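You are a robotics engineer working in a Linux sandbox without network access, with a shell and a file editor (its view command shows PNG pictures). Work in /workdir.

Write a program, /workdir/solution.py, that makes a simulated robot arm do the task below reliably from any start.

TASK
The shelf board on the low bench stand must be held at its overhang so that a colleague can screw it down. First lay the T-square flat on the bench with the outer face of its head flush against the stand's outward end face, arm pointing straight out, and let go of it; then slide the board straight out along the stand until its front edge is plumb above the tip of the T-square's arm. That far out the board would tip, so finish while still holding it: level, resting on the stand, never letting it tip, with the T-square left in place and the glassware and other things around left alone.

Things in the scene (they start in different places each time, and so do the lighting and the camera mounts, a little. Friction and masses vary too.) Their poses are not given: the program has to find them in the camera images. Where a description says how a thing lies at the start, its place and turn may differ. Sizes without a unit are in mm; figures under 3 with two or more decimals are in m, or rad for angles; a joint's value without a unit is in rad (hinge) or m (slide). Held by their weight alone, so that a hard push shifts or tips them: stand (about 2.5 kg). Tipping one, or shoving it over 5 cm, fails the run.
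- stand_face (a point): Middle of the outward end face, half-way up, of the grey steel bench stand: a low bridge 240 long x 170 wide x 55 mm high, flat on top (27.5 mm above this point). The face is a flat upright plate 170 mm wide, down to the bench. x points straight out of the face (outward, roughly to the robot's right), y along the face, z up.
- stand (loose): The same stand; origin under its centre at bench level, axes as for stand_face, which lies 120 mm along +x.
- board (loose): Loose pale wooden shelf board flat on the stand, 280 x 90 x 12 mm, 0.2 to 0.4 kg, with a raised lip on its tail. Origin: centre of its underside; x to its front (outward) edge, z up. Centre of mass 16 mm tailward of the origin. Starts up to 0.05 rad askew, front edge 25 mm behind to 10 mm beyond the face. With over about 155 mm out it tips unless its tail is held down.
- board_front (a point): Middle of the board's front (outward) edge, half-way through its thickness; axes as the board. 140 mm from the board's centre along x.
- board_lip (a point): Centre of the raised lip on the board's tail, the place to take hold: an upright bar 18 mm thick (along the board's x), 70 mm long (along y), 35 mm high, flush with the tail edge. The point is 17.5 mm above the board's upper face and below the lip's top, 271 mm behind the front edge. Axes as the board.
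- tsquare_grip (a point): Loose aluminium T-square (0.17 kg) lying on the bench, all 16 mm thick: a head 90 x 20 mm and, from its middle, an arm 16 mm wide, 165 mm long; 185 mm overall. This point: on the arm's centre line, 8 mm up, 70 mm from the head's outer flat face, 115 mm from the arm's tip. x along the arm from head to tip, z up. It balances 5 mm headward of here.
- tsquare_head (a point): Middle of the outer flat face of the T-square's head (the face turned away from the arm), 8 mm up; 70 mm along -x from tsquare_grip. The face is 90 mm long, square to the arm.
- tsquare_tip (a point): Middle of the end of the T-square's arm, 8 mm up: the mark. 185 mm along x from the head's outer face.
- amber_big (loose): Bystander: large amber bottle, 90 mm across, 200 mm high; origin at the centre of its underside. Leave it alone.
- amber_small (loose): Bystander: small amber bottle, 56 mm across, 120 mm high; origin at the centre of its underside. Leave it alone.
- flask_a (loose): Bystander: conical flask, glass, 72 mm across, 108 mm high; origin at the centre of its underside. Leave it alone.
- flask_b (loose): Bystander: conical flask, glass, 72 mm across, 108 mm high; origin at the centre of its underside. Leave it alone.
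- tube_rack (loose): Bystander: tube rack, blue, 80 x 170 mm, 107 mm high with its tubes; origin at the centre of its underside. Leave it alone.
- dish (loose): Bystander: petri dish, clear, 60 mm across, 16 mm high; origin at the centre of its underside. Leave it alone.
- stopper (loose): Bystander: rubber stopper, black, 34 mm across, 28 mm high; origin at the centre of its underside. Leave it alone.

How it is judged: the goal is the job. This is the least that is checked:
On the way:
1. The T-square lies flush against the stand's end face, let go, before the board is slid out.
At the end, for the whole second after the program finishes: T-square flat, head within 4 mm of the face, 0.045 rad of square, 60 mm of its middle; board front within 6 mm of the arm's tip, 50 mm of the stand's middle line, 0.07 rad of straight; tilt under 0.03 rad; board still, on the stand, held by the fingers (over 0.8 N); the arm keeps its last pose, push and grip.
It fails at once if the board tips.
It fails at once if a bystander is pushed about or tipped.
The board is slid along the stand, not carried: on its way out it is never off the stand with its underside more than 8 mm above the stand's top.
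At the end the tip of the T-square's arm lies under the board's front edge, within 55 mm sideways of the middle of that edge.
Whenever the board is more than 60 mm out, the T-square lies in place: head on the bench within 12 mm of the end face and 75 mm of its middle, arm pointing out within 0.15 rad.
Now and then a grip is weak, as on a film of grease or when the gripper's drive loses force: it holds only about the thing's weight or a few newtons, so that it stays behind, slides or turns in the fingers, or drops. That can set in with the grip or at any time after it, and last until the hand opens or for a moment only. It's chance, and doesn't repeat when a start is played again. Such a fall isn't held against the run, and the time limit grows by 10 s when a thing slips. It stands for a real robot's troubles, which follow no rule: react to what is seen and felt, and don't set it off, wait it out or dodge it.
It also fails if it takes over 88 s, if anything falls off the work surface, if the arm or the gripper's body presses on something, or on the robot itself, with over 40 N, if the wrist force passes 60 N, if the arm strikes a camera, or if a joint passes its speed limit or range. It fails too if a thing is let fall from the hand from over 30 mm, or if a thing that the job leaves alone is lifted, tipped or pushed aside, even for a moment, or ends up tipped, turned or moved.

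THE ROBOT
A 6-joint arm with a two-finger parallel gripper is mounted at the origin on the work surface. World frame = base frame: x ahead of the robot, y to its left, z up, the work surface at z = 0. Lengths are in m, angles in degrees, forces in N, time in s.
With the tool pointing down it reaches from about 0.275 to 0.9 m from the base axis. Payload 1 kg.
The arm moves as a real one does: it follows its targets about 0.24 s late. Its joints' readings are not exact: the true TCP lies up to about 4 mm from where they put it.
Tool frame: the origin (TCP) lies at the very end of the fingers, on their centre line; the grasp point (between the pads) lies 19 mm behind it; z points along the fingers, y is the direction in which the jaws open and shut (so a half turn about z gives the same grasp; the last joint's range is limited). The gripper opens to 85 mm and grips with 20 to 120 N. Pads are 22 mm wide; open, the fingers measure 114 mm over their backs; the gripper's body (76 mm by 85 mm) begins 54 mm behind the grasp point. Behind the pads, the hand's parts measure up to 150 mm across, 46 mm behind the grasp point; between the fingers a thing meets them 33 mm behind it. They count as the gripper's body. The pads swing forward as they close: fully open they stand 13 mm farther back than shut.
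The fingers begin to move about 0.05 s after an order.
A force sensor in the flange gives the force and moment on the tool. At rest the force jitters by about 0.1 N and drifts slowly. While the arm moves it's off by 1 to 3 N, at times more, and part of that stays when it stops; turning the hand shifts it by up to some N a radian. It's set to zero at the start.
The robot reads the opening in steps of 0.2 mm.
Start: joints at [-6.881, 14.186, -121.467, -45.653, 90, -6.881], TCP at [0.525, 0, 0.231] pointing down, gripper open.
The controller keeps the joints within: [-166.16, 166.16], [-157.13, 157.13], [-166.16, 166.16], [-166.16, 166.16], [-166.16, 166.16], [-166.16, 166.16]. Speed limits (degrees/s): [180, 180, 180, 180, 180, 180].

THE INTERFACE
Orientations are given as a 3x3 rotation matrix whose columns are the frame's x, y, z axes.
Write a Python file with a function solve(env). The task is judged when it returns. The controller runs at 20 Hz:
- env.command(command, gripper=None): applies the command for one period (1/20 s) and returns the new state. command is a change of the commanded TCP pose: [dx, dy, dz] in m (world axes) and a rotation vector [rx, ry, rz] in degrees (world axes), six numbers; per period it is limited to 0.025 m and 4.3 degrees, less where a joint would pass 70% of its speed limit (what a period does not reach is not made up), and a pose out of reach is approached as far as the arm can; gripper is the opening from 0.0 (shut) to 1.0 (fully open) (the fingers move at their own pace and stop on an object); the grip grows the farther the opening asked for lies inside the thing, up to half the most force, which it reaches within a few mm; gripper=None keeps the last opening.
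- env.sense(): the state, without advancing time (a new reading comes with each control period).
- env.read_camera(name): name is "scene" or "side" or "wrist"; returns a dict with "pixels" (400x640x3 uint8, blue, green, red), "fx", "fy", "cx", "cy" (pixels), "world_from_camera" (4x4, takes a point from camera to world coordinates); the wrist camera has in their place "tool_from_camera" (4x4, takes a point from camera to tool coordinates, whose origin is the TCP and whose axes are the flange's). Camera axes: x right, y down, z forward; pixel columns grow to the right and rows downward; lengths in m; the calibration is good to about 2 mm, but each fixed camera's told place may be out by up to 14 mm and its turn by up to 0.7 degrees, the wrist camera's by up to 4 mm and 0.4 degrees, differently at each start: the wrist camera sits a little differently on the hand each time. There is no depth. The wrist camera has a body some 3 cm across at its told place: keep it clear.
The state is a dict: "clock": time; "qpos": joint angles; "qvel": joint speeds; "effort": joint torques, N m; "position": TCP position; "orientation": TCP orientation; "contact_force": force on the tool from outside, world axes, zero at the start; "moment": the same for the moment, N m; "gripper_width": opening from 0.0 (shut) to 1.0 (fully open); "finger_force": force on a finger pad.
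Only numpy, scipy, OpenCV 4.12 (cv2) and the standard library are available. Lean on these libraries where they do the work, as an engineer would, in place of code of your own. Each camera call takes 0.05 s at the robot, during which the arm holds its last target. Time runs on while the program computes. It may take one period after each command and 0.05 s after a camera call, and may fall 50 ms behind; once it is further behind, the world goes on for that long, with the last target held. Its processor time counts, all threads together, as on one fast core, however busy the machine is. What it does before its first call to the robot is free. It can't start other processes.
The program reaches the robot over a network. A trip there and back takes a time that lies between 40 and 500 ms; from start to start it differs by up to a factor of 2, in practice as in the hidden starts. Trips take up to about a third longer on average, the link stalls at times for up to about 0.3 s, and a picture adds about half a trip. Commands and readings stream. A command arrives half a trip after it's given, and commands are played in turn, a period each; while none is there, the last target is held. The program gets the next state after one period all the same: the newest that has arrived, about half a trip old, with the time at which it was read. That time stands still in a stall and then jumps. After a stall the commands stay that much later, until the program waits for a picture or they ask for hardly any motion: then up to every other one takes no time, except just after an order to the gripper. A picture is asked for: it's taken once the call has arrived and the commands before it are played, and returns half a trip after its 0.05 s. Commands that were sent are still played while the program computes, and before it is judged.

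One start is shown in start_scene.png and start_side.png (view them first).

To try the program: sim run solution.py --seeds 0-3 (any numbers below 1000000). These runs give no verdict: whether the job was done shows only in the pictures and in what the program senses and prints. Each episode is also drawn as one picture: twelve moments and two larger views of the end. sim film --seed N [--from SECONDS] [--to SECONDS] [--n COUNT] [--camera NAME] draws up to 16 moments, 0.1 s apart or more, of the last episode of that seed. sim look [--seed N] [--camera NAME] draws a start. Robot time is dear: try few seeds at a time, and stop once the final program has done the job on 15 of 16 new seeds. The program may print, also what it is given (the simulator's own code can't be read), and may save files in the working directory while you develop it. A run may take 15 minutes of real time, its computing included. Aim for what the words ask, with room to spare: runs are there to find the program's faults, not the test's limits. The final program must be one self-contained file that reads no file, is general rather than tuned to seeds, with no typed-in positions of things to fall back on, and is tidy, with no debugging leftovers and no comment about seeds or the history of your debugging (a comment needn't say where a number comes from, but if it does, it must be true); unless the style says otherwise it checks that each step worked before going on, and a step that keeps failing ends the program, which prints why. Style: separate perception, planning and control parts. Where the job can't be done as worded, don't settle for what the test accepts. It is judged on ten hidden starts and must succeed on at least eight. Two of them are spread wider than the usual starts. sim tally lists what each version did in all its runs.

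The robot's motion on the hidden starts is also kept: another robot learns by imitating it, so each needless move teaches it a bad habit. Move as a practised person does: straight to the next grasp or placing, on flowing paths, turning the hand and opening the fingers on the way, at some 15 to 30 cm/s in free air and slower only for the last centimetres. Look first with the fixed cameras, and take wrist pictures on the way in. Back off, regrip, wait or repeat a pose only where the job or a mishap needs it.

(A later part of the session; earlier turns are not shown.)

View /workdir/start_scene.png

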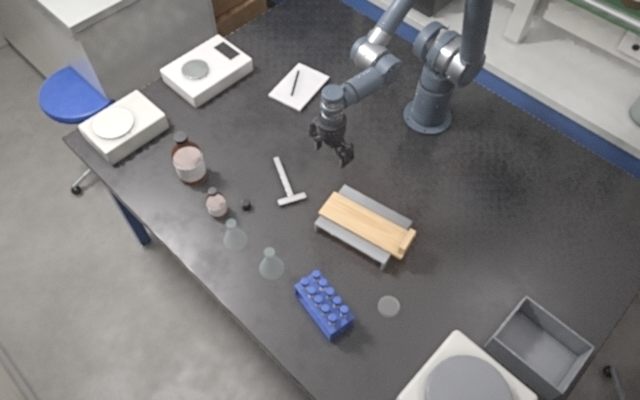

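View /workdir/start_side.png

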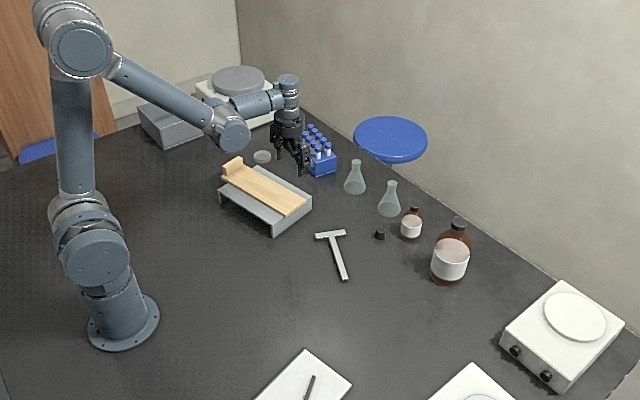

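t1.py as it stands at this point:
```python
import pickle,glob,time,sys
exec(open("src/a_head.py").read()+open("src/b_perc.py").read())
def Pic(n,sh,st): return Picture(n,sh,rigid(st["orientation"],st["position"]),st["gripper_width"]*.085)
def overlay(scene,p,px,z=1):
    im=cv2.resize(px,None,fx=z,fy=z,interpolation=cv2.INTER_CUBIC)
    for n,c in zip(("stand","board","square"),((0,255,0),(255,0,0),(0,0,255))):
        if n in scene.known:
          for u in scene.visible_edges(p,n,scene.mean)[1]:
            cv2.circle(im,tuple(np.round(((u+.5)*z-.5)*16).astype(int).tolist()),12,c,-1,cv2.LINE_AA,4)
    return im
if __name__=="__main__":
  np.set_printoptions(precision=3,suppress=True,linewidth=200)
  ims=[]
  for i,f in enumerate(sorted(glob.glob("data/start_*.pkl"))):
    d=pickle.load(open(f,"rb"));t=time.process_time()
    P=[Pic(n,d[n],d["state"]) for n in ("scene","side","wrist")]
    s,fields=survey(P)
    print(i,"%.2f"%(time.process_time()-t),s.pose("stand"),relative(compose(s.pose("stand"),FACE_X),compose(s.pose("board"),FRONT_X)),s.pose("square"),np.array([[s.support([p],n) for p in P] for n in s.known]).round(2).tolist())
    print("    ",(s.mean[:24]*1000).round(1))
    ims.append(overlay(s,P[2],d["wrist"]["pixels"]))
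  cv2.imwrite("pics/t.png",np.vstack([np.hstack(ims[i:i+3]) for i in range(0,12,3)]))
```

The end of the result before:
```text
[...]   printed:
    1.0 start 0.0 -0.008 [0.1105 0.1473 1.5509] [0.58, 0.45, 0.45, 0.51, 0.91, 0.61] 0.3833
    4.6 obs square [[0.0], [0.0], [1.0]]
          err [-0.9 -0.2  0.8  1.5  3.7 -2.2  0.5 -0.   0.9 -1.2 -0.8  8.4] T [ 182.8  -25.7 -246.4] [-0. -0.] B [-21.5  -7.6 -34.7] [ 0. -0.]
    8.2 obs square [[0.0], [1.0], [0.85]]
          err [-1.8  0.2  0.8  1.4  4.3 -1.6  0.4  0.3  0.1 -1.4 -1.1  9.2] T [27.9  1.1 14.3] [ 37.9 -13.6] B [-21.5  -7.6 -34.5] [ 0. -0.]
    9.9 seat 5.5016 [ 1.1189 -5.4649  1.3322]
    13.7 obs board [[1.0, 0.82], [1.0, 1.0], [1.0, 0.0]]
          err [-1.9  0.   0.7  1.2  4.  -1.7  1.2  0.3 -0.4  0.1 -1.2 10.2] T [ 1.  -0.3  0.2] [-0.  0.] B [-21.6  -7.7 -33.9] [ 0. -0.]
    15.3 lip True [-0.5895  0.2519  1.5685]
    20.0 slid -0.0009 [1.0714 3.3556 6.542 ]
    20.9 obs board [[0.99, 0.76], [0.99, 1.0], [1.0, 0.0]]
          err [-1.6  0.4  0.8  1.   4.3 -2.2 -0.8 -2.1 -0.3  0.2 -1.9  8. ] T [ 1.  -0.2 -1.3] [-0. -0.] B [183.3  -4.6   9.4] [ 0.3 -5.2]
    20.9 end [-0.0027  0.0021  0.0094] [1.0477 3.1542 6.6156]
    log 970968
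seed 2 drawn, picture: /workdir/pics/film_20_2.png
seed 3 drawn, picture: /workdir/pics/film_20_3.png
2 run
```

View /workdir/pics/film_20_2.png

```bash
cd /workdir; cat > view.py <<'E'
from t1 import *
ims=[]
for tag in sys.argv[1:]:
    R=pickle.load(open(f"data/run_{tag}.pkl","rb"));last={}
    for r in R:
        if r[0]=="pic": last[r[2]]=r[3]
        if r[0]=="est":
            s=Scene();s.mean=r[2];s.known=["board","stand","square"]
            for cam,tool,op in r[3]:
                im=overlay(s,Picture(cam,last[cam],tool,op),last[cam]["pixels"],1 if cam=="wrist" else 2)
                ims.append(im if cam=="wrist" else im[200:600,380:1020] if cam=="side" else im[220:620,320:960])
while len(ims)%3: ims.append(ims[0]*0)
cv2.imwrite("pics/t.png",np.vstack([np.hstack(ims[i:i+3]) for i in range(0,len(ims),3)]))
E
cat > trace.py <<'E'
import pickle,sys,numpy as np
np.set_printoptions(precision=1,suppress=True,linewidth=200)
R=pickle.load(open(f"data/run_{sys.argv[1]}.pkl","rb"));c=np.array([.525,0,.2313]);a,b,k=float(sys.argv[2]),float(sys.argv[3]),int(sys.argv[4])
for i,r in enumerate(R):
    if r[0]=="cmd": c=c+r[2][:3]
    st=r[1]
    if a<=st["clock"]<=b and (i%k==0 or r[0]=="pic"): print(r[0],"%.2f"%st["clock"],c*1e3,st["position"]*1e3,st["orientation"][:2,2]*1e3,"F",st["contact_force"],"M",st["moment"]*10,"w %.1f f %.0f"%(st["gripper_width"]*85,st["finger_force"]),r[3] if r[0]=="cmd" else "")
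E
python3 view.py 788278 970968; python3 trace.py 970968 8 21 3
```

View /workdir/pics/t.png

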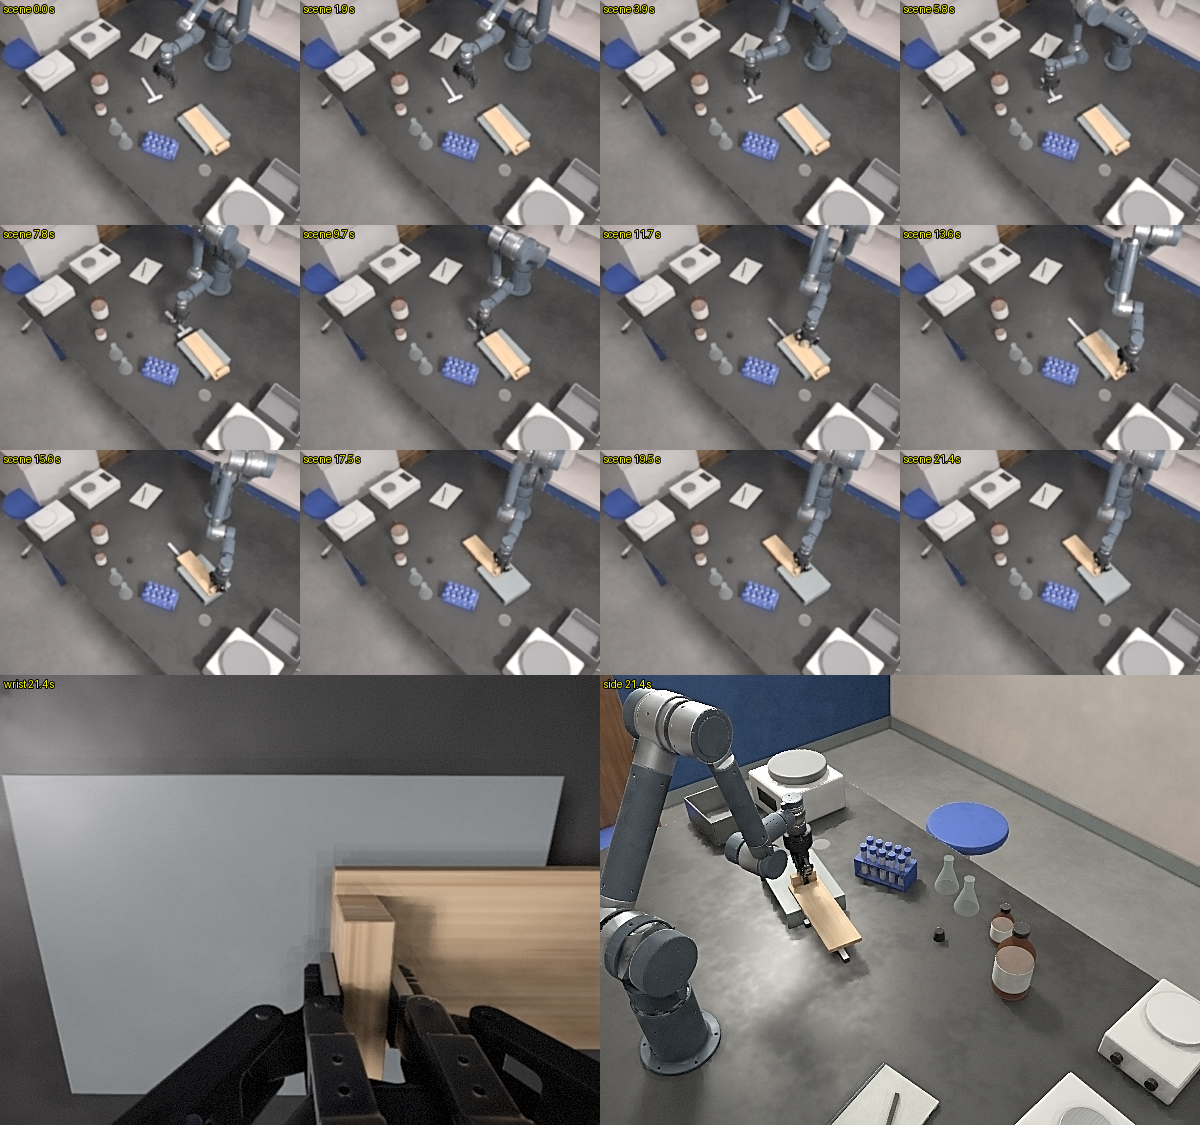

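```text
pic 8.17 [ 553.6 -133.9   43.1] [ 553.5 -134.2   43. ] [-0.3  0.2] F [-1.8 -0.7 -2.3] M [-0.2  0.3  0.1] w 14.0 f 63 
sense 8.17 [ 553.6 -133.9   43.1] [ 553.5 -134.2   43. ] [-0.3  0.2] F [-1.8 -0.7 -2.3] M [-0.2  0.3  0.1] w 14.0 f 63 
cmd 8.27 [ 553.1 -129.9   34.6] [ 553.5 -134.1   43. ] [-0.2  0.1] F [-1.7 -0.8 -2.2] M [-0.1  0.4  0.1] w 14.0 f 63 0.0
cmd 8.44 [ 552.  -122.8   19.1] [ 553.6 -133.9   43. ] [-0.1  0.1] F [-1.6 -0.6 -2.1] M [-0.1  0.4  0.1] w 14.0 f 63 0.0
cmd 8.56 [ 551.2 -116.5    6.5] [ 554.  -133.8   43.4] [ 2.  -0.9] F [-1.6 -0.8 -2.7] M [-0.3  0.6  0.1] w 14.0 f 63 0.0
cmd 8.73 [ 550.9 -111.6    4.3] [ 554.1 -129.5   34.7] [ 4.  -1.4] F [-1.8 -0.  -2.2] M [-0.   0.4  0.1] w 14.0 f 63 0.0
cmd 8.89 [ 550.8 -108.8    3.7] [ 552.3 -122.7   19.4] [ 0.2 -0.1] F [-1.2 -0.5 -2. ] M [-0.   0.2  0. ] w 14.0 f 63 0.0
cmd 9.02 [ 550.7 -106.6    3.5] [ 551.1 -117.4   10. ] [-1.8  0.7] F [-1.5 -0.3 -2.5] M [0.2 0.3 0.2] w 14.0 f 63 0.0
cmd 9.18 [ 550.7 -105.1    3.3] [ 551.3 -112.8    6. ] [ 0.4 -0.1] F [-1.6 -0.7 -2. ] M [-0.   0.2  0.1] w 14.0 f 63 0.0
cmd 9.31 [ 550.7 -105.4    3.4] [ 551.2 -110.1    4.8] [ 0.7 -0.2] F [-2.  -0.6 -1.8] M [0.  0.3 0.2] w 14.0 f 63 0.0
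cmd 9.47 [ 550.7 -105.4    3.4] [ 550.9 -107.7    4. ] [ 0.4 -1.3] F [-1.8 -1.8 -1.8] M [-1.6  0.4  0.3] w 14.0 f 63 0.0
cmd 9.63 [ 550.7 -105.4    3.4] [ 551.1 -107.5    4.1] [ 1.  -4.7] F [-1.5 -4.  -1.3] M [-6.4  0.1  1.5] w 14.0 f 63 0.0
cmd 9.79 [ 550.7 -105.4    3.4] [ 551.1 -107.5    4.1] [ 0.9 -5.9] F [-0.9 -5.2 -1.1] M [-8.9 -0.9  1.8] w 14.0 f 63 0.0
cmd 9.89 [ 550.7 -105.4    3.4] [ 551.1 -107.5    4.1] [ 1.  -5.8] F [-0.7 -6.2 -1. ] M [-10.6  -1.3   1.9] w 14.0 f 63 0.0
cmd 10.09 [ 550.7 -105.4    3.4] [ 551.1 -107.5    4.1] [ 1. -6.] F [-0.7 -6.2 -0.8] M [-10.7  -1.4   2. ] w 14.0 f 63 0.32941176470588235
cmd 10.23 [ 550.7 -105.4    3.4] [ 551.1 -107.5    4. ] [ 0.9 -6. ] F [-0.6 -6.4 -1.4] M [-10.9  -1.7   1.9] w 14.6 f 46 0.32941176470588235
cmd 10.38 [ 550.7 -105.4    8.1] [ 551.  -103.7    3.5] [1.9 4.7] F [-1.8 -0.2 -0.5] M [-0.   0.3  0.1] w 27.9 f 0 0.32941176470588235
cmd 10.54 [ 550.7 -105.4   27.9] [ 551.  -103.6    3.4] [1.8 4.5] F [-1.7 -0.4  0.1] M [-0.3  0.3  0.1] w 28.1 f 0 0.32941176470588235
cmd 10.69 [ 550.7 -105.2   61.4] [ 551.  -103.6    3.3] [1.6 4.7] F [-1.6 -0.5 -0.4] M [-0.1  0.3  0.1] w 28.1 f 0 0.32941176470588235
cmd 10.82 [550.4 -95.5  93.8] [ 549.5 -103.4    5.9] [-3.1  5.1] F [-2.   0.1 -1.3] M [-0.1  0.4  0.1] w 28.1 f 0 0.47058823529411764
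cmd 10.98 [549.8 -73.8 108.2] [ 550.6 -103.9   26.9] [-1.   3.3] F [-1.2 -0.8 -1.3] M [-0.1  0.2  0.1] w 28.6 f 0 0.47058823529411764
cmd 11.08 [548.9 -43.  109.3] [ 551. -104.   46.] [-0.4  2.9] F [-1.7  0.2 -1.9] M [-0.4  0.4  0.1] w 39.8 f 0 0.47058823529411764
cmd 11.29 [548.1 -12.2 110.9] [552.  -93.9  87.1] [4.8 1.3] F [-2.3 -0.8 -0.6] M [-0.5  0.4  0.2] w 40.0 f 0 0.47058823529411764
cmd 11.44 [547.2  17.8 113.3] [551.2 -74.4 102.8] [5.  1.4] F [-2.1 -0.5  0.1] M [-0.4  0.3  0.2] w 40.0 f 0 0.47058823529411764
cmd 11.58 [546.4  47.9 115.7] [549.8 -48.5 107.6] [2.8 2.3] F [-1.7 -0.3  0.2] M [-0.3  0.3  0.1] w 40.0 f 0 0.47058823529411764
cmd 11.73 [545.5  78.  118.1] [548.8 -18.9 110.3] [1.7 2.6] F [-0.7  0.  -1.2] M [-0.2  0.3  0. ] w 40.0 f 0 0.47058823529411764
cmd 11.88 [544.7 108.  120.5] [547.9  11.1 112.8] [1.4 2.7] F [ 0.2 -0.  -0. ] M [-0.   0.3  0. ] w 40.0 f 0 0.47058823529411764
cmd 12.03 [543.8 138.1 123. ] [545.6  41.1 114.4] [-1.3  2.9] F [-0.5 -0.3 -0.8] M [-0.   0.2  0. ] w 40.0 f 0 0.47058823529411764
cmd 12.18 [543.  168.2 125.4] [543.6  71.  116. ] [-3.8  2.8] F [-1.6 -0.9  0. ] M [-0.1  0.3 -0. ] w 40.0 f 0 0.47058823529411764
cmd 12.32 [542.1 198.2 127.8] [542.8  99.2 118.3] [-3.9  2.6] F [-0.2 -0.1  0.2] M [-0.   0.2 -0. ] w 40.0 f 0 0.47058823529411764
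cmd 12.47 [541.4 226.4 130.1] [541.9 127.5 120.8] [-3.8  2.4] F [-1.  -0.6 -0.9] M [-0.   0.2 -0.1] w 40.0 f 0 0.47058823529411764
cmd 12.62 [540.9 243.9 131.5] [541.5 159.1 124.9] [-1.1  2.7] F [-0.6 -1.  -0.4] M [-0.1  0.2 -0.1] w 40.0 f 0 0.47058823529411764
cmd 12.77 [540.7 250.4 132. ] [541.  187.4 128. ] [0.3 3. ] F [-0.3 -0.7 -0.5] M [-0.1  0.1  0. ] w 40.0 f 0 0.47058823529411764
cmd 12.93 [540.7 249.8 131.9] [539.9 216.5 130.3] [0.  3.2] F [ 0.6  0.3 -1.1] M [ 0.2  0.2 -0. ] w 40.0 f 0 0.47058823529411764
cmd 13.09 [540.7 249.2 131.9] [538.9 237.7 131.9] [-0.3  3.2] F [-0.2  0.2 -0.1] M [ 0.3  0.1 -0.1] w 40.0 f 0 0.47058823529411764
pic 13.44 [540.7 249.2 131.9] [539.9 248.6 132.2] [-0.2  1. ] F [-0.  -0.4 -0.4] M [-0.1  0.1 -0.1] w 40.0 f 0 
pic 13.74 [540.7 249.2 131.9] [540.5 249.1 131.8] [-0.2  0.2] F [-0.1 -0.5 -0.3] M [-0.   0.2 -0.1] w 40.0 f 0 
cmd 13.88 [540.6 249.3 127. ] [540.6 249.1 131.8] [-0.1  0.1] F [-0.2 -0.4 -0.5] M [-0.1  0.2  0. ] w 40.0 f 0 0.47058823529411764
cmd 14.03 [540.  249.4 107.7] [540.7 249.2 131.9] [-0.1  0.1] F [-0.4 -0.4 -0.2] M [ 0.   0.1 -0. ] w 40.0 f 0 0.47058823529411764
cmd 14.14 [539.9 249.5  85.2] [540.7 249.2 131.8] [-0.  0.] F [-0.5 -0.4  0. ] M [-0.   0.3 -0.1] w 40.0 f 0 0.47058823529411764
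cmd 14.33 [540.  249.5  77.2] [542.4 250.  123.1] [3. 1.] F [0.6 0.  1.4] M [ 0.  -0.2 -0.1] w 40.0 f 0 0.47058823529411764
cmd 14.48 [540.  249.5  71.2] [540.7 249.6 102.8] [-1.8 -0.6] F [-0.1  0.1 -1. ] M [-0.1  0.2 -0. ] w 40.0 f 0 0.47058823529411764
cmd 14.62 [540.  249.5  69.1] [540.2 249.5  87.1] [-3. -1.] F [ 0.  -0.5 -0.7] M [-0.   0.1 -0.1] w 40.0 f 0 0.47058823529411764
cmd 14.76 [540.  249.5  69.9] [540.5 249.6  79.5] [-0.4 -0.1] F [-0.2  0.1 -0. ] M [-0.   0.2 -0.1] w 40.0 f 0 0.47058823529411764
cmd 14.92 [540.  249.5  69.9] [540.2 249.6  72.9] [-0.3 -0. ] F [-0.4 -0.6 -0.6] M [-0.   0.2  0. ] w 40.0 f 0 0.0
cmd 14.93 [540.  249.5  69.9] [540.1 249.5  72.5] [-0.3 -0.1] F [-0.4 -0.3 -0.1] M [-0.   0.1 -0. ] w 40.0 f 0 0.0
cmd 15.23 [540.  249.5  69.9] [540.2 249.6  70.4] [0.6 0.3] F [-0.3 -0.6 -0.2] M [-0.   0.1 -0.1] w 21.8 f 0 0.0
cmd 15.36 [539.9 240.1  69.9] [540.3 249.6  70.5] [1.2 0.2] F [-0.5 -0.9  1. ] M [-0.2  1.1 -0.4] w 17.0 f 60 0.0
cmd 15.52 [539.7 222.9  69.9] [540.3 249.6  70.5] [1.3 0.3] F [-1.2 -0.8  2.7] M [-0.8  2.8 -0.6] w 17.0 f 60 0.0
cmd 15.68 [539.6 207.9  70. ] [540.4 249.6  70.4] [1.4 0.2] F [-1.6 -0.8  3.6] M [-1.2  3.4 -0.6] w 17.0 f 60 0.0
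cmd 15.82 [539.4 192.9  70. ] [540.2 249.6  70.5] [2.3 1.2] F [0.5 0.  3.9] M [ 0.5  0.6 -0.3] w 17.0 f 60 0.0
cmd 15.97 [539.3 177.9  70. ] [540.6 242.6  70.5] [4.6 4.1] F [0.4 2.7 9.3] M [ 2.7  3.4 -0.5] w 17.0 f 61 0.0
cmd 16.13 [539.1 162.9  70.1] [540.8 227.7  70.5] [4.9 4.2] F [-0.3  3.3  9.5] M [ 2.9  3.5 -0.5] w 17.0 f 61 0.0
cmd 16.28 [539.  147.9  70.1] [540.7 212.8  70.5] [4.9 4.1] F [ 0.3  3.2 10.3] M [ 3.1  3.4 -0.6] w 17.0 f 61 0.0
cmd 16.43 [538.8 132.9  70.2] [540.7 197.8  70.5] [4.9 4. ] F [-0.8  3.8  9.9] M [ 3.4  3.3 -0.4] w 17.0 f 61 0.0
cmd 16.55 [538.7 117.9  70.2] [540.6 186.1  70.6] [4.9 3.9] F [0.1 3.4 9.2] M [ 3.4  3.4 -0.5] w 17.0 f 61 0.0
cmd 16.73 [538.5 102.9  70.2] [540.5 167.7  70.6] [4.9 3.8] F [-0.2  3.3  9.3] M [ 3.5  3.4 -0.4] w 17.0 f 61 0.0
cmd 16.87 [538.4  88.   70.3] [540.4 154.3  70.6] [4.9 3.6] F [-0.2  4.1  8.9] M [ 3.5  3.  -0.3] w 17.0 f 61 0.0
cmd 17.00 [538.2  73.1  70.3] [540.4 140.9  70.6] [4.8 3.5] F [-0.   3.4  9.5] M [ 3.6  3.  -0.3] w 17.0 f 61 0.0
cmd 17.14 [538.2  64.8  70.3] [540.3 126.7  70.6] [4.8 3.4] F [0.1 4.1 8.3] M [ 3.7  2.8 -0.3] w 17.0 f 61 0.0
cmd 17.32 [538.1  60.   70.4] [540.2 109.2  70.6] [4.8 3.2] F [-0.1  3.   8.6] M [ 3.8  2.8 -0.3] w 17.0 f 61 0.0
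cmd 17.48 [538.   54.   70.4] [540.1  92.4  70.6] [4.8 3. ] F [0.  3.3 8.7] M [ 3.9  2.8 -0.2] w 17.0 f 61 0.0
cmd 17.62 [538.   48.   70.4] [540.   79.3  70.6] [4.7 2.8] F [-0.5  2.7  8.8] M [ 3.8  2.6 -0.1] w 17.0 f 61 0.0
cmd 17.77 [537.9  42.8  70.5] [539.9  70.5  70.6] [4.6 2.7] F [0.3 3.4 8.6] M [ 3.9  2.5 -0.1] w 17.0 f 61 0.0
cmd 17.92 [537.9  41.2  70.5] [539.7  64.4  70.6] [4.6 2.7] F [-0.1  3.4  8.8] M [ 4.   2.4 -0.2] w 17.0 f 61 0.0
cmd 18.07 [537.9  41.8  70.5] [539.7  58.3  70.7] [4.5 2.7] F [-0.2  2.8  8.8] M [ 4.   2.4 -0.1] w 17.0 f 61 0.0
cmd 18.22 [537.9  41.8  70.5] [539.6  52.3  70.7] [4.5 2.6] F [0.5 2.6 9. ] M [ 4.1  2.3 -0.1] w 17.0 f 61 0.0
cmd 18.37 [537.9  41.8  70.6] [539.6  47.5  70.7] [4.4 2.5] F [-0.   3.1  8.7] M [ 4.   2.2 -0.1] w 17.0 f 61 0.0
cmd 18.53 [537.9  41.8  70.6] [539.5  45.4  70.7] [4.3 2.5] F [0.4 3.  8.1] M [ 3.9  1.9 -0.1] w 17.0 f 61 0.0
cmd 18.68 [537.9  41.8  70.6] [539.5  45.   70.7] [4.2 2.5] F [0.3 3.3 7.9] M [ 4.   1.7 -0.1] w 17.0 f 61 0.0
cmd 18.82 [537.9  41.8  70.7] [539.4  44.9  70.7] [4.1 2.5] F [0.3 3.1 7.5] M [ 3.9  1.5 -0.1] w 17.0 f 61 0.0
cmd 18.98 [537.9  41.8  70.7] [539.4  44.8  70.7] [4.1 2.5] F [0.3 3.3 7.4] M [ 4.1  1.3 -0. ] w 17.0 f 61 0.0
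cmd 19.13 [537.9  41.8  70.7] [539.4  44.8  70.7] [4.1 2.5] F [0.6 3.5 7.2] M [ 4.   0.9 -0. ] w 17.0 f 61 0.0
cmd 19.25 [537.9  41.8  70.7] [539.4  44.8  70.7] [4.1 2.5] F [0.8 3.3 7. ] M [3.9 0.6 0. ] w 17.0 f 61 0.0
cmd 19.40 [537.9  41.8  70.7] [539.4  44.8  70.7] [4.1 2.5] F [0.9 3.2 6.6] M [4.  0.4 0. ] w 17.0 f 61 0.0
cmd 19.57 [537.9  41.8  70.7] [539.4  44.7  70.7] [4.  2.3] F [0.5 2.9 6.6] M [3.7 0.9 0.1] w 17.0 f 61 0.0
cmd 19.71 [537.9  41.8  70.8] [539.4  44.7  70.7] [4.  2.3] F [0.7 2.9 6.5] M [3.7 0.8 0.2] w 17.0 f 61 0.0
cmd 19.87 [537.9  41.8  70.8] [539.4  44.7  70.7] [4.  2.3] F [0.7 2.9 6.3] M [3.7 0.5 0.2] w 17.0 f 61 0.0
cmd 20.03 [537.9  41.8  70.8] [539.4  44.7  70.7] [3.9 2.3] F [0.9 2.9 6.2] M [3.7 0.4 0.2] w 17.0 f 61 0.0
pic 20.52 [537.9  41.8  70.8] [539.4  44.7  70.7] [3.9 2.4] F [1.  3.  5.9] M [ 3.7 -0.1  0.1] w 17.0 f 61 
pic 20.87 [537.9  41.8  70.8] [539.4  44.6  70.7] [3.9 2.1] F [0.9 2.7 6.3] M [3.5 0.5 0.2] w 17.0 f 61 
sense 20.87 [537.9  41.8  70.8] [539.4  44.6  70.7] [3.9 2.1] F [0.9 2.7 6.3] M [3.5 0.5 0.2] w 17.0 f 61
```

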